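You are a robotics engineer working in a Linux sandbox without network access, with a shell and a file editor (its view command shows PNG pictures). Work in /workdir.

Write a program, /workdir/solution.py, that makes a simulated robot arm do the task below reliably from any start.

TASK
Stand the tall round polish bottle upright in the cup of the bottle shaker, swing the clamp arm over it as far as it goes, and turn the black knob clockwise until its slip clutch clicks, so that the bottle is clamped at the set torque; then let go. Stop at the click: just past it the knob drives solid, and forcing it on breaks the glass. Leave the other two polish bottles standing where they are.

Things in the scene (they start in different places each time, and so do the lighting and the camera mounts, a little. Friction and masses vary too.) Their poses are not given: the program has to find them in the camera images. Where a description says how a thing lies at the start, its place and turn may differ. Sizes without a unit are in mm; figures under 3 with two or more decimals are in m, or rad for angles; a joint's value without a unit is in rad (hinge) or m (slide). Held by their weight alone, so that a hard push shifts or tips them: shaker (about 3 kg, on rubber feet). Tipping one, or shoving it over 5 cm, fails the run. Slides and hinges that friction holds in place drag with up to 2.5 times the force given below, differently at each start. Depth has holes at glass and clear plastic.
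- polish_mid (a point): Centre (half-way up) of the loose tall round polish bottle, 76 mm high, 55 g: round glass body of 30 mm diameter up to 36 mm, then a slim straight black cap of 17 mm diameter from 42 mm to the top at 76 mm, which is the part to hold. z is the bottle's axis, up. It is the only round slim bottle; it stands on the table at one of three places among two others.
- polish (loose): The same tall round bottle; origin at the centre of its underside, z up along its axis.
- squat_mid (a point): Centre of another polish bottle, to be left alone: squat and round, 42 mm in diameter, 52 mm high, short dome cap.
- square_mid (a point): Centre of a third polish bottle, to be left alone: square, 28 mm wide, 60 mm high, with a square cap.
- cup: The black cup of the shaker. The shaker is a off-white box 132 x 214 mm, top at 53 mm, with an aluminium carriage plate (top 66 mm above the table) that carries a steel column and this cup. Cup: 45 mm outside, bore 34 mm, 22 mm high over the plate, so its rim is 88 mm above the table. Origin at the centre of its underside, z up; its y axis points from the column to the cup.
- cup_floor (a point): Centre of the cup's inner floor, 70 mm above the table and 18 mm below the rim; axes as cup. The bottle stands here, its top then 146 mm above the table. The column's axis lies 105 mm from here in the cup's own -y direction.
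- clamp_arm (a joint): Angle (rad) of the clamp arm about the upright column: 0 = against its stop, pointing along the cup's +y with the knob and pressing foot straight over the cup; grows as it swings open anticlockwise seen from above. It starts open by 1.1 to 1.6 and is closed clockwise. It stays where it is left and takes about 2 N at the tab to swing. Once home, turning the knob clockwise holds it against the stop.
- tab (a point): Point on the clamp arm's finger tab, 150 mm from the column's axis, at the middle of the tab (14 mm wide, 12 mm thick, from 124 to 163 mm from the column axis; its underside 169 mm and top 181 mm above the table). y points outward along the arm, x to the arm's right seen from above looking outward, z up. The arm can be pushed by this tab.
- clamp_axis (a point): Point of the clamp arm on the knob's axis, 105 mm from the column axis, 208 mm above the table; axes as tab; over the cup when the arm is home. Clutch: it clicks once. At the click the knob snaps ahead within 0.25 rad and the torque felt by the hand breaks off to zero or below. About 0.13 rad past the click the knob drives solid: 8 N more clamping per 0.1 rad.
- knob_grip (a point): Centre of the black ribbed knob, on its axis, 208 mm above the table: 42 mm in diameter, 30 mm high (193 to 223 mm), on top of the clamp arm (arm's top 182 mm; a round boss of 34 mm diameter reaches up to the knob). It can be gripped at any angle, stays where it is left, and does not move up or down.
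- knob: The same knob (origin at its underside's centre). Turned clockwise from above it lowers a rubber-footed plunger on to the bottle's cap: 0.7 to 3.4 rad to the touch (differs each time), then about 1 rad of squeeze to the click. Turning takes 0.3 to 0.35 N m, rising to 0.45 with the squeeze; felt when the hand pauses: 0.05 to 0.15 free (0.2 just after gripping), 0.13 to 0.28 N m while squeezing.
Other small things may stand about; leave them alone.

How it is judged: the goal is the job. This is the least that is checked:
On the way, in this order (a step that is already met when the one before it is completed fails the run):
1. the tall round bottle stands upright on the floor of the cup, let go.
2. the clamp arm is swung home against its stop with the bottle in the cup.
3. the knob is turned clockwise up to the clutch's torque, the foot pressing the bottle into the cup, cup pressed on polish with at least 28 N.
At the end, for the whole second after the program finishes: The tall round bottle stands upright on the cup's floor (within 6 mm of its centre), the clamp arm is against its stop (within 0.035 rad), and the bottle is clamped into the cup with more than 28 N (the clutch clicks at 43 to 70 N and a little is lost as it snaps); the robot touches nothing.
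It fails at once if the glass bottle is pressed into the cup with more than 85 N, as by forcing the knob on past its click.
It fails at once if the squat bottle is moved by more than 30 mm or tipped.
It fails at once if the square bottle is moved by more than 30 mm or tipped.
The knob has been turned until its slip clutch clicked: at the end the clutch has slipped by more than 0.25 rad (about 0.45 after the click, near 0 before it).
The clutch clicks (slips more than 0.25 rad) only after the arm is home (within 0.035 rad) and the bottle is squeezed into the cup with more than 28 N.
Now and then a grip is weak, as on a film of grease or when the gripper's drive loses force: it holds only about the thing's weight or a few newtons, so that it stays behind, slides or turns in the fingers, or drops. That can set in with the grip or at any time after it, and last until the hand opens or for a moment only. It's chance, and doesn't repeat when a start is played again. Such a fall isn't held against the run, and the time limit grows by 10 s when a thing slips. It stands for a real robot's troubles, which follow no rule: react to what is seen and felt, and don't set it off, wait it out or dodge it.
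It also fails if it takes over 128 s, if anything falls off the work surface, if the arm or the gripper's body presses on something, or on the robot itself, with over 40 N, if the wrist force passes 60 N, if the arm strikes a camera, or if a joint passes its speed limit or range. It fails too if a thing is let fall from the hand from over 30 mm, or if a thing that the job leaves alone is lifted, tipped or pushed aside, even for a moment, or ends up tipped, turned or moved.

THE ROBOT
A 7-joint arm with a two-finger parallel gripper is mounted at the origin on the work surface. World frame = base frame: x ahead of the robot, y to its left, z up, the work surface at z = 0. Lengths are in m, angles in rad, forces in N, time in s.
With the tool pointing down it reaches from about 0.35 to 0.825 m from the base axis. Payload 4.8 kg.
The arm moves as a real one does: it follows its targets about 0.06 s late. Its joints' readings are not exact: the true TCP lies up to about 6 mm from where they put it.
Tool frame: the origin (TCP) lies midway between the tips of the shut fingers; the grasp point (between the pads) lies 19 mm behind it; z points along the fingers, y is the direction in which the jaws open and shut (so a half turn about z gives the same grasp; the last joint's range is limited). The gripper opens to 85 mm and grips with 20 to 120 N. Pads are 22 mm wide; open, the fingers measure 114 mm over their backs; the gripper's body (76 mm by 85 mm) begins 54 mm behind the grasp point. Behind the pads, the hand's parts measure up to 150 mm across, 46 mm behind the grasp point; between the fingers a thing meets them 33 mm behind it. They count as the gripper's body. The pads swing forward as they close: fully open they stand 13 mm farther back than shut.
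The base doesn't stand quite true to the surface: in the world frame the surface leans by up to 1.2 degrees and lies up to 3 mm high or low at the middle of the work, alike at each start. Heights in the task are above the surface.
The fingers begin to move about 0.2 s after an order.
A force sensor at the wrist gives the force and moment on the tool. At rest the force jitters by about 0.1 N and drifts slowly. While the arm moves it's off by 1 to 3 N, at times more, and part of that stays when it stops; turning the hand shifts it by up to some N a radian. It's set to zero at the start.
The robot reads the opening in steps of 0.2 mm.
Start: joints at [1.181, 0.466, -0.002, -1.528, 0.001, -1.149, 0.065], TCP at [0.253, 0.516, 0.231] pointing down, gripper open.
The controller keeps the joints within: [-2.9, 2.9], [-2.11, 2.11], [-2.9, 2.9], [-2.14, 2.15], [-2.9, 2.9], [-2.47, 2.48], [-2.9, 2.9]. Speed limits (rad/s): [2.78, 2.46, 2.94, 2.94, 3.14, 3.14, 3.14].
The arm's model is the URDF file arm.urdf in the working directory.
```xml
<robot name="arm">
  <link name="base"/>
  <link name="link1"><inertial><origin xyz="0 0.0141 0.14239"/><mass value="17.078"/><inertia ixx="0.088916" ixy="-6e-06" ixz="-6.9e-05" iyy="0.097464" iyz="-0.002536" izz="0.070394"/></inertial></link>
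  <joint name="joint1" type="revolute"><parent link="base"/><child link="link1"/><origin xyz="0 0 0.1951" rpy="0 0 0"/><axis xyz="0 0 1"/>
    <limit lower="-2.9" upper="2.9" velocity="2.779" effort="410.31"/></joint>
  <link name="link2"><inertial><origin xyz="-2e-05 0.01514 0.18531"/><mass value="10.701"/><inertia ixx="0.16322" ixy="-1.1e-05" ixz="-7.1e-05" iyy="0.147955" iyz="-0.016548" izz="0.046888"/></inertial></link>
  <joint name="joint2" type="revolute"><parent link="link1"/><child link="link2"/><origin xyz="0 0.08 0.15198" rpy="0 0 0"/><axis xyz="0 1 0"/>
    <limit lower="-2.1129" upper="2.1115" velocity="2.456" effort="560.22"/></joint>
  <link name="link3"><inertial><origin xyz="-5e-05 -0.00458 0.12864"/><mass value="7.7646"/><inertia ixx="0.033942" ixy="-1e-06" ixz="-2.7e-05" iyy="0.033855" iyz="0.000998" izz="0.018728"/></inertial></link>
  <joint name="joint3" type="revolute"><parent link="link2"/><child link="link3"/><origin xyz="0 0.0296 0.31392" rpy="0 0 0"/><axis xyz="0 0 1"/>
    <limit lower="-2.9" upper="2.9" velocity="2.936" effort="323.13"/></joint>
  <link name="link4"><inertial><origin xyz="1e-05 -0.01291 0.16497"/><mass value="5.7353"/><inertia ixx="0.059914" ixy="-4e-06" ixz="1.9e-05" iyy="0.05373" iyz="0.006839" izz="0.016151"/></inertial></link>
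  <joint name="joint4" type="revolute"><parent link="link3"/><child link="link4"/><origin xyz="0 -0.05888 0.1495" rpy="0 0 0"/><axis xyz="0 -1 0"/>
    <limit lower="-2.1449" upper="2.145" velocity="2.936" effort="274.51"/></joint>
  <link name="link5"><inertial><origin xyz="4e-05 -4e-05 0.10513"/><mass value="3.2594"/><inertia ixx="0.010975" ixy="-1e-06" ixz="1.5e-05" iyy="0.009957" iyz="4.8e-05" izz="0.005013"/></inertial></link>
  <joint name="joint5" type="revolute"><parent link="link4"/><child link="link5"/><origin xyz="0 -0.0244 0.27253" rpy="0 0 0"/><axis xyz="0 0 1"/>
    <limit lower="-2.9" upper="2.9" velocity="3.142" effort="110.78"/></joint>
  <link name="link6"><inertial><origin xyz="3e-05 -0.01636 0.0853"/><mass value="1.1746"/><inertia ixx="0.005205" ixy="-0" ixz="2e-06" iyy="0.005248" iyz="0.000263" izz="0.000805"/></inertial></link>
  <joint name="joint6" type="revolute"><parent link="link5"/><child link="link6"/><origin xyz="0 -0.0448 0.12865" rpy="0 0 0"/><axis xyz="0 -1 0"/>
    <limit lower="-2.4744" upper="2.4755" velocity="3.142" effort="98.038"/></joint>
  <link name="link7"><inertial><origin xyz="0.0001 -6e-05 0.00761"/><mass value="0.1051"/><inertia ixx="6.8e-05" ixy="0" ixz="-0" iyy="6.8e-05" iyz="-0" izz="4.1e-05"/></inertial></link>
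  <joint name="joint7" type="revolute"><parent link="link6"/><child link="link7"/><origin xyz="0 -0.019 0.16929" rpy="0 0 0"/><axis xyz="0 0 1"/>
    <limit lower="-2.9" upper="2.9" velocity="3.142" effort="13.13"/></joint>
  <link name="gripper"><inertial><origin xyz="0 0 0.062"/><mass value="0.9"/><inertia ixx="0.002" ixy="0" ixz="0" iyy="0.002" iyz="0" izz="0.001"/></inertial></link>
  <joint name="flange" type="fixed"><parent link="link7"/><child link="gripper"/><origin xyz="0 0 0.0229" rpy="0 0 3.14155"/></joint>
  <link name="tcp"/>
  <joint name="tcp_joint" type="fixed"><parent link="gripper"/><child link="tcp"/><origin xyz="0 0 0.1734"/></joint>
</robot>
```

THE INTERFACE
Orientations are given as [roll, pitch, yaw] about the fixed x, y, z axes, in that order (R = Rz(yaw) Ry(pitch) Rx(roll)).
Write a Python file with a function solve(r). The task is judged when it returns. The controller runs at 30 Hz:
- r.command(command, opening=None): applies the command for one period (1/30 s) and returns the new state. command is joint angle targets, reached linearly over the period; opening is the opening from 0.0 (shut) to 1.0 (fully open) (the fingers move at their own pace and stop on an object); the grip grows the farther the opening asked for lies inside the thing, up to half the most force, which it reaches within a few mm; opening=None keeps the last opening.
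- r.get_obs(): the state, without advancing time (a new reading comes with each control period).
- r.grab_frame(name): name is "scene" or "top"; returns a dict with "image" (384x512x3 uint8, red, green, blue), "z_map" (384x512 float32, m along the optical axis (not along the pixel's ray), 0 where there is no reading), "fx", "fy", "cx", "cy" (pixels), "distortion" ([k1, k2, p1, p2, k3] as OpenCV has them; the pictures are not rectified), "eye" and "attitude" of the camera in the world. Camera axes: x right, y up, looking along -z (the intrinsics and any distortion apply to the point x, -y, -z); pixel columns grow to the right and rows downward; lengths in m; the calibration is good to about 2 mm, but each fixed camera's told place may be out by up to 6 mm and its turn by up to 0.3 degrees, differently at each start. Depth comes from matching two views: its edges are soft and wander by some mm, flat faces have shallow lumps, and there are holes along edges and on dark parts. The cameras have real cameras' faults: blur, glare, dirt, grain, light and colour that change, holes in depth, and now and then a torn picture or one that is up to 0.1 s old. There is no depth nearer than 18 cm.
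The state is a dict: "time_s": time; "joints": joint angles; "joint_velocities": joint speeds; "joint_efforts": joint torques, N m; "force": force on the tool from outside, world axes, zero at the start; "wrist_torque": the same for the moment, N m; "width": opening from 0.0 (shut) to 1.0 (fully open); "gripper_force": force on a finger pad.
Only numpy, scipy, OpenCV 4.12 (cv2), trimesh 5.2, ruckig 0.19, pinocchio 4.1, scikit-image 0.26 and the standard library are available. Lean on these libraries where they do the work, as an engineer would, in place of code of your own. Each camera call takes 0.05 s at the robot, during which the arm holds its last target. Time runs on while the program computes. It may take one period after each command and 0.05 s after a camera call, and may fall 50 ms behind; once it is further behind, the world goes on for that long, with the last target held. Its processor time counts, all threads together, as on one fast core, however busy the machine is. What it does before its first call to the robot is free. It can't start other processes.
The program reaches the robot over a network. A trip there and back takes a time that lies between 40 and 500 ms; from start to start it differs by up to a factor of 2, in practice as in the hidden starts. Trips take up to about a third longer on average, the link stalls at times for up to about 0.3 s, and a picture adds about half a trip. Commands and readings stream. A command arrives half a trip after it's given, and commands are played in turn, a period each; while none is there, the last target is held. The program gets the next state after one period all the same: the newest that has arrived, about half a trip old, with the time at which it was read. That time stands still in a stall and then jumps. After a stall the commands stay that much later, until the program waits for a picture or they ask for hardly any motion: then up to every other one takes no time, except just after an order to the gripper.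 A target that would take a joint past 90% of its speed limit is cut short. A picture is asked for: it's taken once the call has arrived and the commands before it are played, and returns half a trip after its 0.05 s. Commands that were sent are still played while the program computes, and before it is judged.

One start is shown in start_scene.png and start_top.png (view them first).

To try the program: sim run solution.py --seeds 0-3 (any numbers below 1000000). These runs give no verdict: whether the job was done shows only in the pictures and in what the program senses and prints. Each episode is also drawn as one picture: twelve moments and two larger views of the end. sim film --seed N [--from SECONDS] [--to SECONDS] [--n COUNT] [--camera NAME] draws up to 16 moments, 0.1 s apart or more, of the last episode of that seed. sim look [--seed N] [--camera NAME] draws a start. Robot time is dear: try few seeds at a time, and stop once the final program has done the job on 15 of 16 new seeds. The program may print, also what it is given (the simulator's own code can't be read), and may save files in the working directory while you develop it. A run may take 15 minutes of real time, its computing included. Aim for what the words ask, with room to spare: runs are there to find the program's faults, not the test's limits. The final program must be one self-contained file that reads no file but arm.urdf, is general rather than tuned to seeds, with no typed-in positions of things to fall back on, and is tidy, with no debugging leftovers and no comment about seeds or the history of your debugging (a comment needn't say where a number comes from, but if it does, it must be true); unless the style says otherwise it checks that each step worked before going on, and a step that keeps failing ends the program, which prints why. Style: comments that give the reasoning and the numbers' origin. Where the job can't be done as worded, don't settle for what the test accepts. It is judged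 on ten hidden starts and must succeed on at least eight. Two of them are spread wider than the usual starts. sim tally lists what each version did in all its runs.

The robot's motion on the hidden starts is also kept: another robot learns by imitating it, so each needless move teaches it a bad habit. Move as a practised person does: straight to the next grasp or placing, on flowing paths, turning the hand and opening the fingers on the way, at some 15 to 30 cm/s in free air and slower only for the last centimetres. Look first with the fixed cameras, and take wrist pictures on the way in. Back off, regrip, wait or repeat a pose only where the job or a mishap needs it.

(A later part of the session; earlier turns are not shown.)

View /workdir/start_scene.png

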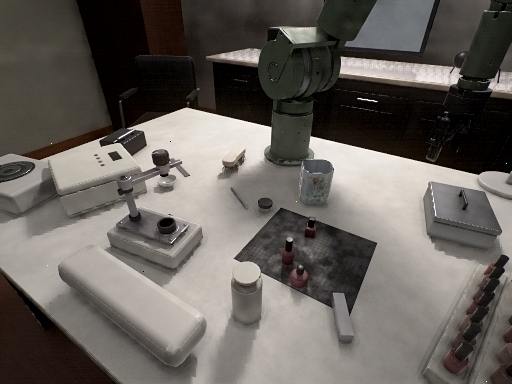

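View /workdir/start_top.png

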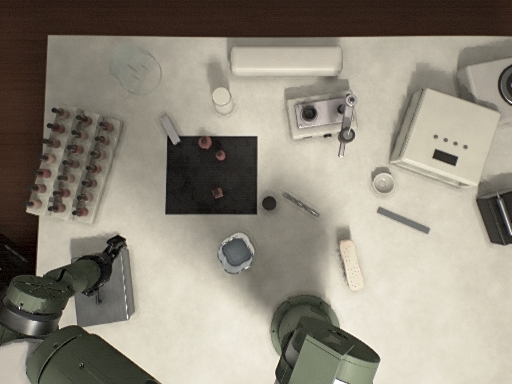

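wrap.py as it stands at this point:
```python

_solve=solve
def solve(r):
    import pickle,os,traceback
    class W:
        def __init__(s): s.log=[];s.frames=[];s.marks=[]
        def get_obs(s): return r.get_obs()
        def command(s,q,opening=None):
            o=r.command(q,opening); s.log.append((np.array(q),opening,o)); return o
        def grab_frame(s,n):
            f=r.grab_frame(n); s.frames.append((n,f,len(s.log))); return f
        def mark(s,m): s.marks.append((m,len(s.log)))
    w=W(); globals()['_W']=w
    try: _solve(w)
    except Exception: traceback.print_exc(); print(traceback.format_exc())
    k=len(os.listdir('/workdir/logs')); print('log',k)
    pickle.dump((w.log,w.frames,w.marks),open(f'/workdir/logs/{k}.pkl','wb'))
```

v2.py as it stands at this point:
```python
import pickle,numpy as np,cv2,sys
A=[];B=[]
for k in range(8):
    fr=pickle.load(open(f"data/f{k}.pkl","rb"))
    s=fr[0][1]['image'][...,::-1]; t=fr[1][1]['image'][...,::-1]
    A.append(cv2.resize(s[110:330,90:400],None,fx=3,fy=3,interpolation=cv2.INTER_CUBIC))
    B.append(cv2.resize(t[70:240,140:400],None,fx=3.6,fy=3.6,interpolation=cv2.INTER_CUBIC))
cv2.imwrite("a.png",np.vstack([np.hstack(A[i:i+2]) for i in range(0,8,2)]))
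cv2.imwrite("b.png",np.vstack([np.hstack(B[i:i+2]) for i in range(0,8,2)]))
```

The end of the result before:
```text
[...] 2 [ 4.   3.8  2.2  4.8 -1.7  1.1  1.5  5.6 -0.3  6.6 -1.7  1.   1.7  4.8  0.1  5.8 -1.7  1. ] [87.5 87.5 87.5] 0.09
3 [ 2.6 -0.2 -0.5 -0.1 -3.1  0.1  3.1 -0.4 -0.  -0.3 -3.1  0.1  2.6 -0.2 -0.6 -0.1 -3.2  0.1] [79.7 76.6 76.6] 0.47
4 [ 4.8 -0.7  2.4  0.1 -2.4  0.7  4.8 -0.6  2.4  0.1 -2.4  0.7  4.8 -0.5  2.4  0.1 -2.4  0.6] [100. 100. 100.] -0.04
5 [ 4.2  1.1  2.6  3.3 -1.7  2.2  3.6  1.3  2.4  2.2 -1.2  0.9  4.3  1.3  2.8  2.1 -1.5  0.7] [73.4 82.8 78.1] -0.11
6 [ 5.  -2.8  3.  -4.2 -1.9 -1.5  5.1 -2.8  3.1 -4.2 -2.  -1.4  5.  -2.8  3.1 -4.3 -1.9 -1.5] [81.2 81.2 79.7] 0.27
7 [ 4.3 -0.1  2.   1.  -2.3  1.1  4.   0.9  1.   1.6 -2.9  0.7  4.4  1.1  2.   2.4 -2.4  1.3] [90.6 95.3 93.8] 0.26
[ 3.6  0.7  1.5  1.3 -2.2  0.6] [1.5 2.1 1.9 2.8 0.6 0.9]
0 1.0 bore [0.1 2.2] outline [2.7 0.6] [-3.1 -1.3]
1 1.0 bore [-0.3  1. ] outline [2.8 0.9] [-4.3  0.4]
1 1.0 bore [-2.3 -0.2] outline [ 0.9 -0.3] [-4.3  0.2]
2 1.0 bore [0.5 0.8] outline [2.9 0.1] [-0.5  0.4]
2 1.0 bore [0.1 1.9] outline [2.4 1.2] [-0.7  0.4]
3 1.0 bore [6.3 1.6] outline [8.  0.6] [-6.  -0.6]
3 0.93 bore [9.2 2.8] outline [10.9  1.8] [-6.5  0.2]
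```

```bash
cd /workdir; cat > solution.py <<'E'
"""Stand the tall polish bottle in the shaker's cup, swing the clamp arm home and turn the knob to its click.

Cameras and joint readings are each off by some mm, more than the 2 mm of play in the cup. So the
cameras only bring the hand close. The bottle is then lined up with the cup within one picture, where
those errors cancel, and the cup's floor, the arm's stop and the click are found by touch.
Readings come up to about 0.7 s after the command they answer; every move that ends on a touch is
therefore kept from running more than a harmless distance ahead of the last reading.

Units are m, rad, N and s. Positions are in the table frame: the world frame, levelled to the table.
"""
import cv2
import numpy as np
import pinocchio as pin
from scipy import ndimage
from scipy.optimize import least_squares
from scipy.spatial import cKDTree
from scipy.spatial.transform import Rotation

DT = 1 / 30
UP = np.array([0.0, 0.0, 1.0])

# Sizes from the task's description.
BODY_R, CAP_R, BOTTLE_H = 0.015, 0.0085, 0.076
PLATE_Z, FLOOR_Z, RIM_Z, CUP_R, BORE_R = 0.066, 0.070, 0.088, 0.0225, 0.017
ARM_LEN, TAB_HALF = 0.105, 0.007
KNOB_LOW, KNOB_TOP, KNOB_R = 0.193, 0.223, 0.021
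FULL_OPENING = 0.085

# The table's lean against the base is the same at each start. These are the means of plane fits to
# both cameras' depth over eight starts: dz/dx, dz/dy, and a point where the table lies at z = 0.
TABLE_SLOPE = (-0.008, -0.018)
TABLE_MID = np.array([0.55, 0.08, 0.0])

SENSOR_Z = 0.189      # force sensor above the TCP: moment over force, measured on side contacts
FREE_SPEED = 0.28     # m/s in free air
TURN_SPEED = 2.0      # rad/s of the hand in free air, two thirds of the wrist's limit
WOUND = 2.72          # hand's yaw less its bearing from the base that leaves joint 7 just short of its end
HOLD_Z = 0.053        # TCP above the held bottle's base: 23 mm of cap in the pads, 11 mm above the shoulder
HOVER_Z = RIM_Z + 0.009
CAP_OPENING = 0.045   # 14 mm of room each side of the cap
CAP_GRIP = 0.0150     # a light grip, so that a blocked bottle slides in the pads before the force gets large
WIDE_OPENING = 0.062  # 10 mm of room each side of the knob
KNOB_GRIP = 0.035     # far enough inside the knob for the full grip
CLEAR_Z = KNOB_TOP + 0.015


class Failure(Exception):
    """A step that cannot be completed."""


def heading(angle):
    return np.array([np.cos(angle), np.sin(angle)])


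def bearing(v):
    return np.arctan2(v[1], v[0])


def wrap(angle):
    return (angle + np.pi) % (2 * np.pi) - np.pi


def unit(v):
    return v / (np.linalg.norm(v) + 1e-12)


def tilt_between(a, b):
    return Rotation.align_vectors([b], [a])[0].as_matrix()


TABLE_R = tilt_between(UP, [-TABLE_SLOPE[0], -TABLE_SLOPE[1], 1.0])
TABLE_P = TABLE_MID - TABLE_R @ TABLE_MID


# ---------------------------------------------------------------------------------------------- seeing

def in_reach(p):
    """Whether points lie ahead of the robot, about as far out as the hand reaches pointing down."""
    d = np.hypot(p[..., 0], p[..., 1])
    return (d > 0.28) & (d < 0.86) & (p[..., 0] > 0.2)


def solid(profile, sides=48):
    """Points on the surface of an upright round thing, from its (radius, height) profile."""
    ring = heading(2 * np.pi * np.arange(sides) / sides).T
    return np.concatenate([np.c_[r * ring, np.full(sides, z)] for r, z in profile])


# The shapes as the cameras show them. Rounded rims catch the light and drop out of a dark outline,
# and the bottle's red fades towards its base, so some ends lie a few mm inside the true ones.
CUP = solid([(CUP_R, PLATE_Z + 0.001), (CUP_R, RIM_Z - 0.004)])
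BORE = solid([(BORE_R, RIM_Z)])
KNOB = solid([(KNOB_R, KNOB_LOW), (KNOB_R, KNOB_TOP - 0.002)])
BODY = solid([(BODY_R, 0.004), (BODY_R, 0.035), (CAP_R, 0.042)])
BODY_IN_CUP = solid([(BODY_R, RIM_Z - FLOOR_Z), (BODY_R, 0.035), (CAP_R, 0.042)])
CAP = solid([(CAP_R, 0.044), (CAP_R, BOTTLE_H)])


class Camera:
    """A fixed camera and its latest picture, its told pose corrected so that the table comes out level."""

    def __init__(self, r, name):
        self.r, self.name = r, name
        frame = r.grab_frame(name)
        self.K = np.array([[frame["fx"], 0, frame["cx"]], [0, frame["fy"], frame["cy"]], [0, 0, 1.0]])
        self.distortion = np.asarray(frame["distortion"], float)
        self.R = TABLE_R.T @ Rotation.from_euler("xyz", frame["attitude"]).as_matrix() @ np.diag([1.0, -1, -1])
        self.eye = TABLE_R.T @ (frame["eye"] - TABLE_P)
        rows, cols = frame["z_map"].shape
        self.rays = self.rays_of(np.dstack(np.meshgrid(np.arange(cols), np.arange(rows)))).astype(np.float32)
        self.depth_scale = 1.0
        self.load(frame)
        self.level()
        self.load(frame)

    def level(self):
        p = self.points[::3, ::3].reshape(-1, 3)
        p = p[in_reach(p) & (np.abs(p[:, 1]) < 0.5) & (np.abs(p[:, 2]) < 0.03)]
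        A = np.c_[p[:, :2] - TABLE_MID[:2], np.ones(len(p))]
        keep = np.ones(len(p), bool)
        for tolerance in (0.015, 0.008, 0.005, 0.004, 0.004):  # narrowing down to twice the depth noise
            plane = np.linalg.lstsq(A[keep], p[keep, 2], rcond=None)[0]
            keep = np.abs(A @ plane - p[:, 2]) < tolerance
        turn = tilt_between([-plane[0], -plane[1], 1.0], UP)
        self.R = turn @ self.R
        # A table seen too high or low may be the fault of the told place or of the depth: half to each.
        seen_height = (turn @ (self.eye - TABLE_MID - plane[2] * UP))[2]
        self.eye[2] = (self.eye[2] + seen_height) / 2
        self.depth_scale = self.eye[2] / seen_height

    def look(self):
        self.load(self.r.grab_frame(self.name))

    def load(self, frame):
        depth = np.where(frame["z_map"] > 0, frame["z_map"] * self.depth_scale, np.nan).astype(np.float32)
        self.points = self.eye.astype(np.float32) + cv2.transform(self.rays, self.R) * depth[..., None]
        self.height = self.points[..., 2]
        rgb = frame["image"].astype(np.float32)
        table = rgb[::4, ::4][(np.abs(self.height[::4, ::4]) < 0.01) & in_reach(self.points[::4, ::4])]
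        rgb *= 200 / np.percentile(table, 60, axis=0)  # the white table sets exposure and colour balance
        self.grey = rgb @ np.float32([0.3, 0.5, 0.2])
        self.red = rgb @ np.float32([1.0, -1.4, 0.4])  # near zero for grey, beige and bluish glare

    def rays_of(self, px):
        px = np.asarray(px, float)
        flat = cv2.undistortPoints(px.reshape(-1, 1, 2), self.K, self.distortion).reshape(px.shape)
        return np.concatenate([flat, np.ones_like(flat[..., :1])], -1)

    def project(self, p):
        local = (np.asarray(p, float) - self.eye) @ self.R
        px = cv2.projectPoints(local.reshape(-1, 3), np.zeros(3), np.zeros(3), self.K, self.distortion)[0]
        return px.reshape(local.shape[:-1] + (2,))

    def locate(self, px, z):
        """Where a pixel's ray crosses the height z."""
        ray = self.R @ self.rays_of(px)
        return (self.eye + ray * (z - self.eye[2]) / ray[2])[:2]

    def sample(self, image, p):
        px = self.project(p)
        return ndimage.map_coordinates(image, [px[..., 1], px[..., 0]], order=0, mode="nearest")

    def heights_near(self, xy, inner, outer):
        u, v = np.maximum(np.round(self.project([*xy, 0.03])).astype(int) - 45, 0)
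        p = self.points[v:v + 90, u:u + 90].reshape(-1, 3)
        d = np.linalg.norm(p[:, :2] - xy, axis=1)
        return p[(d >= inner) & (d < outer), 2]

    def top_near(self, xy):
        """Height of a bottle-sized thing at xy: its fourth highest point, which passes over stray ones."""
        return np.sort(np.r_[np.zeros(4), self.heights_near(xy, 0, 0.022)])[-4]

    def obstacles(self):
        p = self.points[(self.height > 0.02) & (self.height < 0.25)]
        return p[in_reach(p)]

    def fit_outline(self, shape, xy, reaches=(4.0, 2.5, 2.0), lower_edge=False):
        """Slide a dark upright shape, or the lower edge of a light one, onto the picture's edges.

        Searches within each of the reaches (pixels) in turn. Returns the shape's place and the share of
        its outline that found an edge.
        """
        z = shape[:, 2].mean()
        brightness = np.sqrt(self.grey) * (-1 if lower_edge else 1)
        # The unknowns are the shift right, the shift down and a swelling from blur. A lower edge tells
        # only the shift down, so the other two are held.
        hold = np.array([1.0, 0, 100] if lower_edge else [0, 0, 1.0])
        for reach in reaches:
            hull = cv2.convexHull(self.project(shape + [*xy, 0]).astype(np.float32))[:, 0]
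            hull = np.vstack([hull, hull[:1]])
            run = np.r_[0, np.cumsum(np.linalg.norm(np.diff(hull, axis=0), axis=1))]
            s = np.linspace(0, run[-1], 64, endpoint=False)
            edge = np.c_[np.interp(s, run, hull[:, 0]), np.interp(s, run, hull[:, 1])]
            tangent = np.roll(edge, -1, 0) - np.roll(edge, 1, 0)
            normal = np.c_[tangent[:, 1], -tangent[:, 0]] / np.linalg.norm(tangent, axis=1)[:, None]
            if lower_edge:
                edge, normal = edge[normal[:, 1] > 0.6], normal[normal[:, 1] > 0.6]
            steps = np.arange(-reach - 1, reach + 1.01, 0.1)
            at = edge[:, None] + normal[:, None] * steps[:, None]
            across = ndimage.map_coordinates(brightness, [at[..., 1], at[..., 0]], order=1, mode="nearest")
            rise = ndimage.gaussian_filter1d(across, 5, axis=1, order=1)[:, 10:-10]
            offset, strength = steps[10:-10][rise.argmax(1)], np.maximum(rise.max(1), 0)
            weight = np.minimum(strength / (np.median(strength) + 1e-9), 1.0)
            A = np.c_[normal, np.ones(len(normal))]
            x = least_squares(lambda x: np.r_[weight * (A @ x - offset), hold * x],
                              [0, np.median(offset) * lower_edge, 0], loss="cauchy", f_scale=0.4).x
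            xy = self.locate(self.project([*xy, z]) + x[:2], z)
        return xy, np.mean((np.abs(A @ x - offset) < 0.7) & (weight > 0.4))

    def match_bottle(self, base, reach, body=BODY):
        """Match the tall bottle's red outline within reach pixels of base; returns its xy and the correlation."""
        zoom, middle = 4, base + 0.02 * UP
        anchor = self.project(middle)
        centre = np.round(anchor)
        half = int(np.ceil(0.036 * self.K[0, 0] / ((base - self.eye) @ self.R[:, 2])))
        template = np.zeros(((2 * half + 1) * zoom,) * 2, np.uint8)
        for part, value in ((body, 255), (CAP, 0)):
            corners = (self.project(part + base) - centre + half + 0.5) * zoom - 0.5
            cv2.fillConvexPoly(template, cv2.convexHull(np.round(corners * 16).astype(np.int32)), value, shift=4)
        template = cv2.GaussianBlur(template.astype(np.float32), (0, 0), zoom)  # colour is blurred by a pixel
        patch = cv2.getRectSubPix(self.red, (2 * (half + reach) + 1,) * 2, tuple(centre))
        patch = cv2.resize(patch, None, fx=zoom, fy=zoom, interpolation=cv2.INTER_CUBIC)
        _, score, _, at = cv2.minMaxLoc(cv2.matchTemplate(patch, template, cv2.TM_CCOEFF_NORMED))
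        return self.locate(anchor + np.array(at) / zoom - reach, middle[2]), score

    def red_spots(self):
        """The places of the twelve reddest bottle-sized blobs within reach."""
        blob = cv2.GaussianBlur(self.red, (0, 0), 2.5) - cv2.GaussianBlur(self.red, (0, 0), 7)
        v, u = np.nonzero((blob == cv2.dilate(blob, np.ones((11, 11)))) & (blob > 3))
        spots = [self.locate((u[i], v[i]), 0.025) for i in np.argsort(-blob[v, u])[:60]]
        return [xy for xy in spots if in_reach(xy)][:12]


def rough_shaker(scene, top):
    """Knob and cup to about 10 mm: the knob by its height, the column along the arm, the cup by its black."""
    p = np.concatenate([cam.points[(cam.height > 0.04) & (cam.height < 0.30)] for cam in (scene, top)])
    p = p[in_reach(p)]

    def layer(low, high):
        return cKDTree(p[(p[:, 2] > low) & (p[:, 2] < high), :2])

    def count(tree, at, radius):
        return tree.query_ball_point(at, radius, return_length=True)

    high = layer(KNOB_LOW + 0.008, KNOB_TOP + 0.012)
    if high.n < 30:
        raise Failure("nothing as high as the knob is seen")
    free_standing = count(layer(0.245, 0.30), high.data, 0.07) < 20  # the robot's own parts go on upward
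    knob = high.data[(count(high, high.data, 0.025) * free_standing).argmax()]
    for _ in range(3):
        knob = high.data[high.query_ball_point(knob, 0.032)].mean(0)

    angles = np.arange(0, 2 * np.pi, 0.04)
    spokes = knob + heading(angles).T[:, None] * np.linspace(0.04, ARM_LEN + 0.01, 6)[:, None]
    column = knob + ARM_LEN * heading(angles[np.sqrt(count(layer(0.160, 0.198), spokes, 0.014)).sum(1).argmax()])

    opened, radius = np.meshgrid(np.arange(0.7, 2.1, 0.02), ARM_LEN + np.arange(-0.016, 0.017, 0.002))
    spots = column + heading(bearing(knob - column) - opened.ravel()).T * radius.reshape(-1, 1)
    dark = cv2.GaussianBlur(top.grey, (0, 0), 9) - cv2.GaussianBlur(top.grey, (0, 0), 4)
    on_plate = count(layer(PLATE_Z - 0.011, RIM_Z + 0.007), spots, 0.015) > 15
    return knob, spots[(top.sample(dark, np.c_[spots, np.full(len(spots), 0.08)]) * on_plate).argmax()]


class Shaker:
    """Where the shaker's cup, column and clamp arm are."""

    def __init__(self, scene, top):
        knob, cup = rough_shaker(scene, top)
        cups, cup_fit = zip(*(cam.fit_outline(CUP, cup) for cam in (scene, top)))
        knobs, knob_fit = zip(*(cam.fit_outline(KNOB, knob) for cam in (scene, top)))
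        bore, bore_fit = scene.fit_outline(BORE, cups[0], (1.5, 1.2))
        # The cup as each camera has it. Things seen by that camera are measured from here.
        self.cup_seen = {"scene": (cups[0] + bore) / 2 if bore_fit > 0.6 else cups[0], "top": cups[1]}
        self.cup = np.mean(list(self.cup_seen.values()), 0)
        chords = np.subtract(knobs, list(self.cup_seen.values()))
        if min(cup_fit + knob_fit) < 0.4 or np.linalg.norm(chords[0] - chords[1]) > 0.009:
            raise Failure("the cameras do not agree on the shaker")
        # Cup and knob are both one arm's length from the column, and the arm opens anticlockwise.
        chord = chords.mean(0)
        self.opened = 2 * np.arcsin(min(np.linalg.norm(chord) / 2 / ARM_LEN, 1.0))
        self.home = bearing(chord) - (np.pi + self.opened) / 2
        self.home = bearing(self.cup) + wrap(self.home - bearing(self.cup))
        self.column = self.cup - ARM_LEN * heading(self.home)

    def common(self, cam, xy):
        """A place seen by one camera, freed of that camera's offset against the mean of both."""
        return xy + self.cup - self.cup_seen[cam.name]


def find_standing(scene, top, shaker):
    """The place of the tall bottle standing on the table, or None."""
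    found = []
    for spot in top.red_spots() + scene.red_spots():
        around = top.heights_near(spot, 0.032, 0.045)
        if len(around) == 0 or np.percentile(around, 40) > 0.008:
            continue  # on a rack, or part of something larger
        base = np.r_[spot, 0]
        (in_scene, scene_fit), (in_top, top_fit) = scene.match_bottle(base, 4), top.match_bottle(base, 4)
        # A height read in front of the bottle's axis that is well above it belongs to something in between.
        axis = np.linspace(0.005, 0.072, 15)
        along = scene.sample(scene.height, base + axis[:, None] * UP)
        hidden = along > axis + 0.03
        if hidden[:8].sum() > 2:
            scene_fit = 0.6
        weights = (1.1 - np.array([scene_fit, top_fit])) ** -4  # a clear match outweighs a poor one
        xy = np.average([shaker.common(scene, in_scene), shaker.common(top, in_top)], 0, weights)
        # The scene camera reads the three bottles as 74 to 76, 57 to 63 and 49 to 53 mm high. The top
        # camera's soft depth takes about 10 mm off the slim cap and tells them apart only roughly.
        scene_height, top_height = scene.top_near(spot), top.top_near(spot)
        cap_unseen = scene_height < 0.070 and (hidden | np.isnan(along))[-4:].sum() > 2
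        cost = (8.0 if cap_unseen else ((scene_height - 0.075) / 0.003) ** 2) + ((top_height - 0.065) / 0.008) ** 2
        found.append((cost + 20 * (1 - scene_fit) + 10 * (1 - top_fit), xy))
    cost, xy = min(found, key=lambda f: f[0], default=(np.inf, None))
    return xy if cost < 18 else None


def grasp_yaw(obstacles, xy, wanted):
    """The yaw nearest below the wanted one that keeps the hand 15 mm from the neighbours, or else farthest."""
    # Half length along the jaws, half width and height above the TCP of the fingers, their links and the body.
    parts = ((CAP_OPENING / 2 + 0.015, 0.012, 0.0), (0.068, 0.02, 0.035), (0.045, 0.045, 0.07))
    distance = np.linalg.norm(obstacles[:, :2] - xy, axis=1)
    near = obstacles[(distance > 0.027) & (distance < 0.12)]

    def merit(yaw):
        local = np.abs((near[:, :2] - xy) @ np.c_[heading(yaw + np.pi / 2), heading(yaw)])
        room = 0.015
        for length, width, z in parts:
            reached = local[near[:, 2] + 0.015 > HOLD_Z + z]  # soft depth reads small things too low
            room = np.linalg.norm(np.maximum(reached - [length, width], 0), axis=1).min(initial=room)
        return room - 0.002 * (wanted - yaw)

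    return max(wanted - np.arange(0, np.pi, 0.1), key=merit)


def height_along(obstacles, a, b, half_width):
    """The highest obstacle within half_width of the line from a to b."""
    along = np.clip((obstacles[:, :2] - a) @ (b - a) / ((b - a) @ (b - a) + 1e-12), 0, 1)
    beside = np.linalg.norm(obstacles[:, :2] - a - along[:, None] * (b - a), axis=1)
    return obstacles[beside < half_width, 2].max(initial=0.0)


# ---------------------------------------------------------------------------------------------- moving

def pose(xy, z, yaw, tilt=0.0):
    """A hand pose: the TCP, the bearing of the pads' width, and the lean about the jaws' axis."""
    return np.array([xy[0], xy[1], z, yaw, tilt])


class Robot:
    """Streams hand poses to the arm and keeps the newest reading."""

    def __init__(self, r):
        self.r = r
        self.model = pin.buildModelFromUrdf("arm.urdf")
        self.data = self.model.createData()
        self.tcp = self.model.getFrameId("tcp")
        self.opening = FULL_OPENING
        self.read()
        self.q, self.target = np.array(self.state["joints"]), self.pose.copy()

    def read(self, state=None):
        self.state = state or self.r.get_obs()
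        q = np.asarray(self.state["joints"])
        pin.framesForwardKinematics(self.model, self.data, q)
        hand = self.data.oMf[self.tcp]
        p, jaws = TABLE_R.T @ (hand.translation - TABLE_P), TABLE_R.T @ hand.rotation[:, 1]
        yaw = q[0] - q[6]  # roughly, and without a jump at pi
        self.pose = pose(p, p[2], yaw + wrap(bearing(jaws) + np.pi / 2 - yaw))
        self.force = TABLE_R.T @ self.state["force"]
        self.moment = TABLE_R.T @ self.state["wrist_torque"]
        self.width = self.state["width"] * FULL_OPENING
        self.grip = self.state["gripper_force"]

    def solve(self, target, q):
        """Joint angles near q for a hand pose, with the elbow (joint 3) left as it is; None if there are none."""
        p = TABLE_P + TABLE_R @ target[:3]
        R = TABLE_R @ Rotation.from_euler("ZXY", [target[3], np.pi, target[4]]).as_matrix()
        q, free = q.copy(), [0, 1, 3, 4, 5, 6]
        for _ in range(30):
            J = pin.computeFrameJacobian(self.model, self.data, q, self.tcp, pin.LOCAL_WORLD_ALIGNED)[:, free]
            hand = pin.updateFramePlacement(self.model, self.data, self.tcp)
            error = np.r_[p - hand.translation, pin.log3(R @ hand.rotation.T)]
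            if np.abs(error).max() < 1e-5:
                inside = (q > self.model.lowerPositionLimit + 0.02) & (q < self.model.upperPositionLimit - 0.02)
                return q if inside.all() else None
            q[free] += np.linalg.solve(J.T @ J + 1e-5 * np.eye(6), J.T @ error)
        return None

    def step(self, target=None):
        if target is not None:
            q = self.solve(target, self.q)
            if q is None:
                raise Failure(f"the hand cannot reach {np.round(target, 3)}")
            self.q, self.target = q, np.array(target)
        self.read(self.r.command(self.q, self.opening / FULL_OPENING))

    def wait(self, seconds, until=lambda: False):
        """Hold still for that long, or until the condition is met; returns whether it was."""
        for _ in range(round(seconds / DT)):
            self.step()
            if until():
                return True
        return False

    def plan(self, legs, blend=0.35):
        """One pose per period along straight (pose, speed) legs, corners and ends rounded over blend seconds."""
        poses = np.array([self.target] + [p for p, _ in legs])
        moves = np.diff(poses, axis=0)
        durations = np.maximum(np.linalg.norm(moves[:, :3], axis=1) / [speed for _, speed in legs],
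                               np.hypot(moves[:, 3], 2 * moves[:, 4]) / TURN_SPEED)
        times = np.r_[0, np.cumsum(durations + 1e-6)]
        window = np.hanning(round(blend / DT) + 2)[1:-1]
        t = np.arange(2 - len(window), times[-1] / DT + len(window)) * DT
        return np.array([np.convolve(np.interp(t, times, c), window / window.sum(), "valid") for c in poses.T]).T

    def move(self, legs, blend=0.35, abort=lambda: False):
        """Follow the legs; on abort, brake along the path over a quarter second and return False."""
        path = self.plan(legs, blend)
        for i, target in enumerate(path):
            self.step(target)
            if abort():
                for at in i + np.cumsum(np.linspace(1, 0, 8)[1:]):
                    self.step(np.array([np.interp(at, np.arange(len(path)), c) for c in path.T]))
                return False
        return True

    def side_force(self, moment, below):
        """The level force that gives this wrist moment when it acts that far below the TCP.

        Unlike the force reading, which is off by some N on the move, the moment stays true to 0.02 N m.
        """
        return np.array([-moment[1], moment[0]]) / (SENSOR_Z + below)


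# --------------------------------------------------------------------------------------------- the job

class Job:
    def __init__(self, r):
        self.robot = Robot(r)
        self.start = self.robot.target.copy()
        self.scene, self.top = Camera(r, "scene"), Camera(r, "top")

    def run(self):
        bottle = self.survey()
        for _ in range(4):
            if self.pick(bottle) and self.carry() and self.insert():
                break
            bottle = self.find_again(bottle)
            if bottle is None:
                break
        else:
            raise Failure("the bottle keeps getting away")
        self.turn_knob(self.swing_arm())

    def survey(self):
        """Find the shaker and the bottle, with new pictures if these ones leave doubt."""
        for _ in range(4):
            try:
                self.shaker = Shaker(self.scene, self.top)
                bottle = find_standing(self.scene, self.top, self.shaker)
                if bottle is not None:
                    self.obstacles = self.top.obstacles()
                    self.place_yaw = bearing(self.shaker.cup) + WOUND
                    return bottle
                trouble = Failure("the tall bottle is not seen")
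            except Failure as failure:
                trouble = failure
            self.scene.look()
            self.top.look()
        raise trouble

    def pick(self, xy):
        """Take the standing bottle by its cap; returns whether it is in the fingers."""
        robot = self.robot
        yaw = grasp_yaw(self.obstacles, xy, min(self.place_yaw, bearing(xy) + WOUND))
        above = max(0.115, height_along(self.obstacles, xy + 0.06 * unit(robot.target[:2] - xy), xy, 0.05) + 0.02)
        robot.opening = CAP_OPENING
        robot.move([(pose(xy, above, yaw), FREE_SPEED), (pose(xy, 0.085, yaw), 0.18), (pose(xy, HOLD_Z, yaw), 0.08)])
        robot.opening = CAP_GRIP
        robot.wait(2.0, lambda: robot.width < 2 * CAP_R + 0.001)
        robot.wait(0.1)
        # The bottle still stands on the table, so from here on its height is known through the hand's.
        self.hold_z = robot.pose[2]
        return not self.empty_handed() and robot.width < 2 * CAP_R + 0.002

    def empty_handed(self):
        return self.robot.width < CAP_GRIP + 0.0008 and self.robot.grip < 0.3

    def carry(self):
        """Bring the bottle over the cup; returns False if it is lost on the way."""
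        robot, cup = self.robot, self.shaker.cup
        xy, yaw = robot.target[:2], robot.target[3]
        short = cup + 0.02 * unit(xy - cup)
        z = self.hold_z + max(height_along(self.obstacles, xy, short, 0.035), RIM_Z) + 0.02
        return robot.move([(pose(xy, self.hold_z + 0.01, yaw), 0.1), (pose(xy, z - 0.01, yaw), FREE_SPEED),
                           (pose(short, z, self.place_yaw), FREE_SPEED),
                           (pose(cup, self.hold_z + HOVER_Z, self.place_yaw), 0.07)], abort=self.empty_handed)

    def aim(self):
        """Where the hand must be for the hovering bottle to be over the bore, or None if it is not seen.

        Colour gives the bottle's place across the view. Along the view a pixel is 5 mm, so that is taken
        from the bottle's lower edge, which stands out sharply against the black cup.
        """
        robot, cup = self.robot, self.shaker.cup_seen["scene"]
        robot.wait(0.13)  # a picture may be 0.1 s old
        for _ in range(3):
            self.scene.look()
            robot.read()
            z = robot.pose[2] - self.hold_z
            xy, match = self.scene.match_bottle(np.r_[cup, z], 7)
            if match > 0.75:
                edge, fit = self.scene.fit_outline(solid([(BODY_R, z), (BODY_R, z + 0.03)]), xy, (2.5, 1.5), True)
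                return robot.pose[:2] + cup - (edge if fit > 0.6 else xy)
        return None

    def seen_in_cup(self):
        """Whether a new picture shows the bottle down in the cup, rather than on its rim or not at all."""
        self.scene.look()
        cup = self.shaker.cup_seen["scene"]
        down = self.scene.match_bottle(np.r_[cup, FLOOR_Z], 1, BODY_IN_CUP)[1]
        return down > max(0.6, self.scene.match_bottle(np.r_[cup, RIM_Z], 2)[1])

    def lower(self, xy):
        """Lower the bottle at xy until it bears on something; returns the force and moment then felt."""
        robot = self.robot
        force0, moment0 = robot.force.copy(), robot.moment.copy()
        target, speed, leaning = robot.target.copy(), 0.0, 0
        while target[2] > self.hold_z + FLOOR_Z - 0.012 and not self.empty_handed():
            force, moment = robot.force - force0, robot.moment - moment0
            side = robot.side_force(moment, HOLD_Z)
            rubbing = np.linalg.norm(side) > max(0.4, 0.7 * force[2])
            # A weak grip gives way at a few N, so a small force that lasts counts as well as a large one.
            leaning = leaning + 1 if force[2] > 1.3 and not rubbing else 0
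            if force[2] > (10 if rubbing else 4) or leaning > 8:
                break
            if rubbing:  # on the bore's edge or wall: give way towards the middle
                xy = xy + 0.003 * DT * unit(side)
            way = xy - target[:2]
            target[:2] += unit(way) * min(0.25 * np.linalg.norm(way), 0.02 * DT)
            # Creep where rim and floor are due. The arm builds up some 20 N per mm against them.
            z, z_read = target[2] - self.hold_z, robot.pose[2] - self.hold_z
            wanted = 0.015 if z > RIM_Z + 0.003 else 0.005
            if z > FLOOR_Z + 0.004 and z_read < RIM_Z - 0.001:
                wanted = 0.025
            elif z < z_read - 0.004 and not FLOOR_Z + 0.004 < z_read < RIM_Z - 0.001 or z < min(z_read, FLOOR_Z) - 0.002:
                wanted = 0.0
            if z < RIM_Z + 0.005 and np.linalg.norm(way) > 0.002:
                wanted = 0.0
            speed += 0.4 * (wanted - speed)
            target[2] -= speed * DT
            robot.step(target)
        return robot.force - force0, robot.moment - moment0

    def insert(self):
        """Stand the bottle on the cup's floor; returns False if it is lost."""
        robot = self.robot
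        xy = self.aim()
        if xy is None:
            return False
        for _ in range(7):
            force, moment = self.lower(xy)
            touch = robot.pose.copy()
            if self.empty_handed():
                return False
            robot.step(pose(robot.target, touch[2], self.place_yaw))
            if abs(touch[2] - self.hold_z - FLOOR_Z) < 0.003 and force[2] > 4 or self.seen_in_cup():
                return True
            # It stands on the rim. The moment about its base shows on which side; step the other way.
            about_base = moment[:2] - (SENSOR_Z + HOLD_Z) * np.array([force[1], -force[0]])
            xy = touch[:2] - 0.003 * unit(np.array([-about_base[1], about_base[0]]))
            self.hold_z = touch[2] - RIM_Z
            robot.move([(pose(robot.target, touch[2] + 0.007, self.place_yaw), 0.03)])
            robot.wait(1.5, lambda: robot.pose[2] > touch[2] + 0.005)
        raise Failure("the bottle does not go into the cup")

    def find_again(self, was):
        raise Failure("lost the bottle")

    def swing_arm(self):
        """Let go of the bottle and push the clamp arm home by its tab; returns the knob's place for the hand."""
        robot, shaker = self.robot, self.shaker
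        radius = 0.153  # far enough out that the fingers pass the knob

        def behind_tab(angle, gap=0.0):
            """The open hand astride the tab, with its trailing pad that far behind it."""
            yaw = min(angle, bearing(shaker.column + radius * heading(angle)) + WOUND)
            pad = shaker.column + radius * heading(angle) + (TAB_HALF + gap) * heading(angle + np.pi / 2)
            return pose(pad - WIDE_OPENING / 2 * heading(yaw + np.pi / 2), 0.163, yaw)

        released = robot.pose.copy()
        robot.opening = WIDE_OPENING
        robot.wait(0.3)
        angle = shaker.home + shaker.opened
        astride = behind_tab(angle, 0.016)
        off = released[:2] + 0.03 * unit(astride[:2] - released[:2])
        robot.move([(pose(released, 0.155, released[3]), 0.15), (pose(off, CLEAR_Z, released[3]), FREE_SPEED),
                    (pose(astride, CLEAR_Z, astride[3]), FREE_SPEED), (astride, 0.17)])

        # The shaker starts to rock at about 9 N here, and the arm may drag with 5 N. So the stop is taken
        # as a rise of 2 N over the drag just before, and is neared at a crawl from 9 mm before it is due.
        moment0, angle, speed, pushes = robot.moment.copy(), angle + 0.016 / radius, 0.0, []
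        while True:
            ahead = (angle - shaker.home) * radius
            if ahead < -0.018:
                raise Failure("the clamp arm's stop is not felt")
            speed = min(speed + 0.5 * DT, np.clip(4 * (ahead - 0.009), 0.007, 0.17))
            read = (robot.pose - behind_tab(shaker.home))[:2] @ heading(shaker.home + np.pi / 2)
            if ahead > 0.009 or ahead > read - 0.005:
                angle -= speed / radius * DT
            robot.step(behind_tab(angle))
            tab = bearing(robot.pose[:2] + WIDE_OPENING / 2 * heading(robot.pose[3] + np.pi / 2) - shaker.column)
            pushes.append(robot.side_force(robot.moment - moment0, -0.011) @ heading(tab + np.pi / 2))
            if pushes[-1] > 12 and read > 0.02:
                raise Failure("the clamp arm is blocked")
            if read < 0.02 and pushes[-1] > np.percentile(pushes[-25:], 30) + 2:
                break

        # The bottle's release fixed the cup along the jaws, and the stop has now fixed it across the arm.
        jaws, across = heading(released[3] + np.pi / 2), heading(shaker.home + np.pi / 2)
        at_stop = (robot.pose - behind_tab(shaker.home))[:2] @ across + 0.0005
        return np.linalg.solve([jaws, across], [jaws @ released[:2], across @ shaker.cup + at_stop])

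    def give_way(self, target, force0):
        """Shift the target the way the knob pulls, keeping a light push of the arm against its stop."""
        robot = self.robot
        pull = robot.force - force0 - np.r_[2.5 * heading(self.shaker.home + np.pi / 2), 0]
        pull -= np.clip(pull, -2, 2)
        # The shift is counted from where the hand is read to be, as joints stick for some mm of target.
        target[:3] += 0.15 * (robot.pose[:3] + pull * [2e-4, 2e-4, 6e-5] - target[:3])

    def grip_knob(self, force0):
        robot = self.robot
        target = robot.target.copy()
        for _ in range(round(3.0 / DT)):
            # Quickly up to the knob, then gently, so that a hand a little off centre does not jolt the shaker.
            robot.opening = max(robot.opening - DT * (0.1 if robot.opening > 0.05 else 0.03), KNOB_GRIP)
            self.give_way(target, force0)
            robot.step(target)
            if robot.width < 2 * KNOB_R and robot.grip > 40:
                break
        if not 0.037 < robot.width < 0.044:
            raise Failure("the knob is not in the fingers")

    def turn_knob(self, knob):
        robot = self.robot
        yaw = bearing(knob) + WOUND
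        back = robot.pose + pose(0.008 * heading(self.shaker.home + np.pi / 2), 0.004, 0.0)
        robot.move([(back, 0.05), (pose(back, CLEAR_Z, back[3]), FREE_SPEED), (pose(knob, CLEAR_Z, yaw), FREE_SPEED),
                    (pose(knob, 0.205, yaw), 0.15), (pose(knob, 0.194, yaw), 0.05)])
        force0 = robot.force.copy()
        self.turned = 0.0
        for _ in range(5):
            self.grip_knob(force0)
            outcome = self.turn(force0, bearing(knob) - WOUND + 0.1)
            robot.opening = WIDE_OPENING
            if outcome == "clicked":
                robot.wait(0.3)
                robot.move([(pose(robot.target, CLEAR_Z + 0.02, robot.target[3]), 0.17)])
                return
            robot.wait(2.0, lambda: robot.width > 0.055)
            if outcome == "unwound":
                robot.move([(pose(robot.target, robot.target[2], robot.target[3] + np.pi), FREE_SPEED)])
        raise Failure("the knob does not click")

    def turn(self, force0, end_yaw):
        """Turn the gripped knob clockwise; returns "clicked", "slipped" or "unwound" (joint 7 is at its end)."""
        robot = self.robot
        target, first_yaw, before = robot.target.copy(), robot.pose[3], self.turned
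        sent, torques, lag, speed = [], [], 0.5, 0.0
        while target[3] > end_yaw:
            self.turned = before + first_yaw - robot.pose[3]
            lead = robot.pose[3] - target[3]
            lag += 0.05 * (max(np.sum(np.array(sent) < robot.pose[3] - 0.002), 4) * DT - lag)
            early = self.turned + lead < 1.1
            wanted = 1.1 if early else min(0.2 / lag, 0.7)
            speed += 0.25 * (wanted - speed)
            if early or lead < 0.27 or self.turned + lead < 1.5:
                target[3] -= speed * DT
            sent.append(target[3])
            self.give_way(target, force0)
            robot.step(target)
            moving = robot.state["joint_velocities"][6] > 0.12
            if first_yaw - robot.pose[3] < 0.12 or not (moving or robot.moment[2] < 0):
                continue
            torques.append(robot.moment[2])
            if torques[-1] < max(0.15, 0.5 * max(torques[-30:])):
                goal, after = min(target[3], robot.pose[3] - 0.18), []
                for _ in range(round(3.0 / DT)):
                    target[3] = max(target[3] - speed * DT, goal)
                    robot.step(target)
                    after.append((robot.moment[2], robot.state["joint_velocities"][6] > 0.12))
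                    if robot.pose[3] < goal + 0.01:
                        break
                low = min(t for t, _ in after)
                print("drop", self.turned, max(torques), low, lag)
                if low < -0.06:
                    return "clicked"
                if np.median([t for t, m in after if m][-4:]) < 0.2:
                    return "slipped"
        return "unwound"


def solve(r):
    try:
        Job(r).run()
        print("Done: the bottle is clamped and the clutch has clicked.")
    except Failure as failure:
        print(f"Stopped: {failure}.")
E
cat > wrap.py <<'E'

_solve=solve
def solve(r):
    import pickle,os,traceback
    np.set_printoptions(precision=4,suppress=True)
    class W:
        def __init__(s): s.log=[];s.frames=[];s.marks=[]
        def get_obs(s): return r.get_obs()
        def command(s,q,opening=None):
            o=r.command(q,opening); s.log.append((np.array(q),opening,o)); return o
        def grab_frame(s,n):
            f=r.grab_frame(n); s.frames.append((n,f,len(s.log))); return f
    w=W(); J=[]
    def hook(n):
        f=getattr(Job,n)
        def g(self,*a):
            J.append(self); w.marks.append((n,len(w.log))); out=f(self,*a)
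            if n in('survey','aim','lower','seen_in_cup','swing_arm','turn','find_again','find_lying') or out is False: print(n,round(len(w.log)/30,1),out,'pose',np.round(self.robot.pose[:3]*1e3,1),'hold',round(getattr(self,'hold_z',0)*1e3,1),'w',round(self.robot.width*1e3,1),round(self.robot.grip,1))
            if n=='survey': print(' cup',self.shaker.cup,self.shaker.cup_seen['top']-self.shaker.cup_seen['scene'],round(self.shaker.home,2),round(self.shaker.opened,2))
            return out
        setattr(Job,n,g)
    for n in 'survey pick carry aim lower seen_in_cup find_again swing_arm turn_knob grip_knob turn stand_up'.split():
        if hasattr(Job,n): hook(n)
    try: _solve(w)
    except Exception: print(traceback.format_exc())
    w.grab_frame('scene')
    k=len(os.listdir('/workdir/logs')); print('log',k)
    pickle.dump((w.log,w.frames,w.marks),open(f'/workdir/logs/{k}.pkl','wb'))
E
cat > off.py <<'E'
import pickle,sys,glob,time
import solution as S, numpy as np
np.set_printoptions(precision=1,suppress=True,linewidth=200)
class R:
    def __init__(s,fr): s.fr=dict(fr)
    def grab_frame(s,n): return s.fr[n]
if __name__=='__main__':
  for k in range(8):
    fr=pickle.load(open(f"data/f{k}.pkl","rb"))
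    for j in(0,2,4):
        t=time.time();r=R(fr[j:j+2]);sc,tp=S.Camera(r,'scene'),S.Camera(r,'top')
        try: sh=S.Shaker(sc,tp)
        except S.Failure as e: print(k,j,e);continue
        b=S.find_standing(sc,tp,sh);ob=tp.obstacles();w=S.bearing(sh.cup)+S.WOUND
        print(k,j,sh.cup*1e3,round(sh.home,2),round(sh.opened,2),b if b is None else (b*1e3,round(w-S.grasp_yaw(ob,b,w),1),round(S.height_along(ob,b,sh.cup+.02*S.unit(b-sh.cup),.035),3)),round(time.time()-t,2))
E
python off.py
```

```text
0 0 [649.5 -78.6] 1.27 1.52 (array([528.8, 191.1]), np.float64(0.0), np.float32(0.086)) 0.27
0 2 [650.  -78.1] 1.27 1.53 (array([527.1, 191.4]), np.float64(0.0), np.float32(0.084)) 0.24
0 4 [649.5 -78.6] 1.27 1.52 (array([526.9, 191.2]), np.float64(0.0), np.float32(0.087)) 0.23
1 0 [631.3 -18.7] 1.84 1.25 (array([487.4, 373.7]), np.float64(0.0), np.float32(0.089)) 0.24
1 2 [630.1 -18.9] 1.84 1.25 (array([486.2, 373.7]), np.float64(0.0), np.float32(0.087)) 0.24
1 4 [630.2 -18.6] 1.84 1.25 (array([486.6, 373.4]), np.float64(0.0), np.float32(0.089)) 0.24
2 0 [588.9 -23.2] 1.31 1.39 (array([590.8, 371.6]), np.float64(0.0), np.float32(0.085)) 0.23
2 2 [589.8 -22.7] 1.3 1.41 (array([590.8, 371.2]), np.float64(0.0), np.float32(0.089)) 0.24
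2 4 [590.5 -22.4] 1.31 1.41 (array([591.4, 371.1]), np.float64(0.0), np.float32(0.088)) 0.22
3 0 [642.5  22.1] 1.62 1.15 (array([340.7, 398.9]), np.float64(0.0), np.float32(0.082)) 0.27
3 2 [643.   21.6] 1.62 1.15 (array([340.9, 398.5]), np.float64(0.0), np.float32(0.083)) 0.28
3 4 [642.6  22.4] 1.62 1.15 (array([340.6, 399.4]), np.float64(0.0), np.float32(0.087)) 0.27
4 0 [607.8  97.5] 1.31 1.43 (array([587.9, 406.3]), np.float64(0.0), np.float32(0.085)) 0.25
4 2 [607.7  97.7] 1.31 1.43 (array([587.9, 406.4]), np.float64(0.0), np.float32(0.086)) 0.25
4 4 [607.8  97.4] 1.31 1.44 (array([587.9, 406.2]), np.float64(0.0), np.float32(0.086)) 0.25
5 0 [607.1  96.1] 1.44 1.14 (array([423. , 295.6]), np.float64(0.0), np.float32(0.084)) 0.24
5 2 [607.2  96. ] 1.43 1.14 (array([422.4, 295.4]), np.float64(0.0), np.float32(0.084)) 0.18
5 4 [608.4  95.9] 1.43 1.14 (array([424.2, 294.7]), np.float64(0.0), np.float32(0.083)) 0.18
6 0 [676.  -37.9] 1.41 1.24 (array([471.7, 176.3]), np.float64(0.0), np.float32(0.085)) 0.17
6 2 [677.2 -38.4] 1.41 1.24 (array([473.7, 175.9]), np.float64(0.0), np.float32(0.086)) 0.16
6 4 [677.  -38.1] 1.41 1.24 (array([473.5, 176.2]), np.float64(0.0), np.float32(0.088)) 0.16
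7 0 [578.9  70.2] 1.48 1.64 (array([427.3, 365.9]), np.float64(0.0), np.float32(0.082)) 0.2
7 2 [579.5  70.1] 1.47 1.64 (array([428.3, 365.3]), np.float64(0.0), np.float32(0.088)) 0.18
7 4 [578.8  70. ] 1.47 1.64 (array([425.8, 365.3]), np.float64(0.0), np.float32(0.085)) 0.2
```

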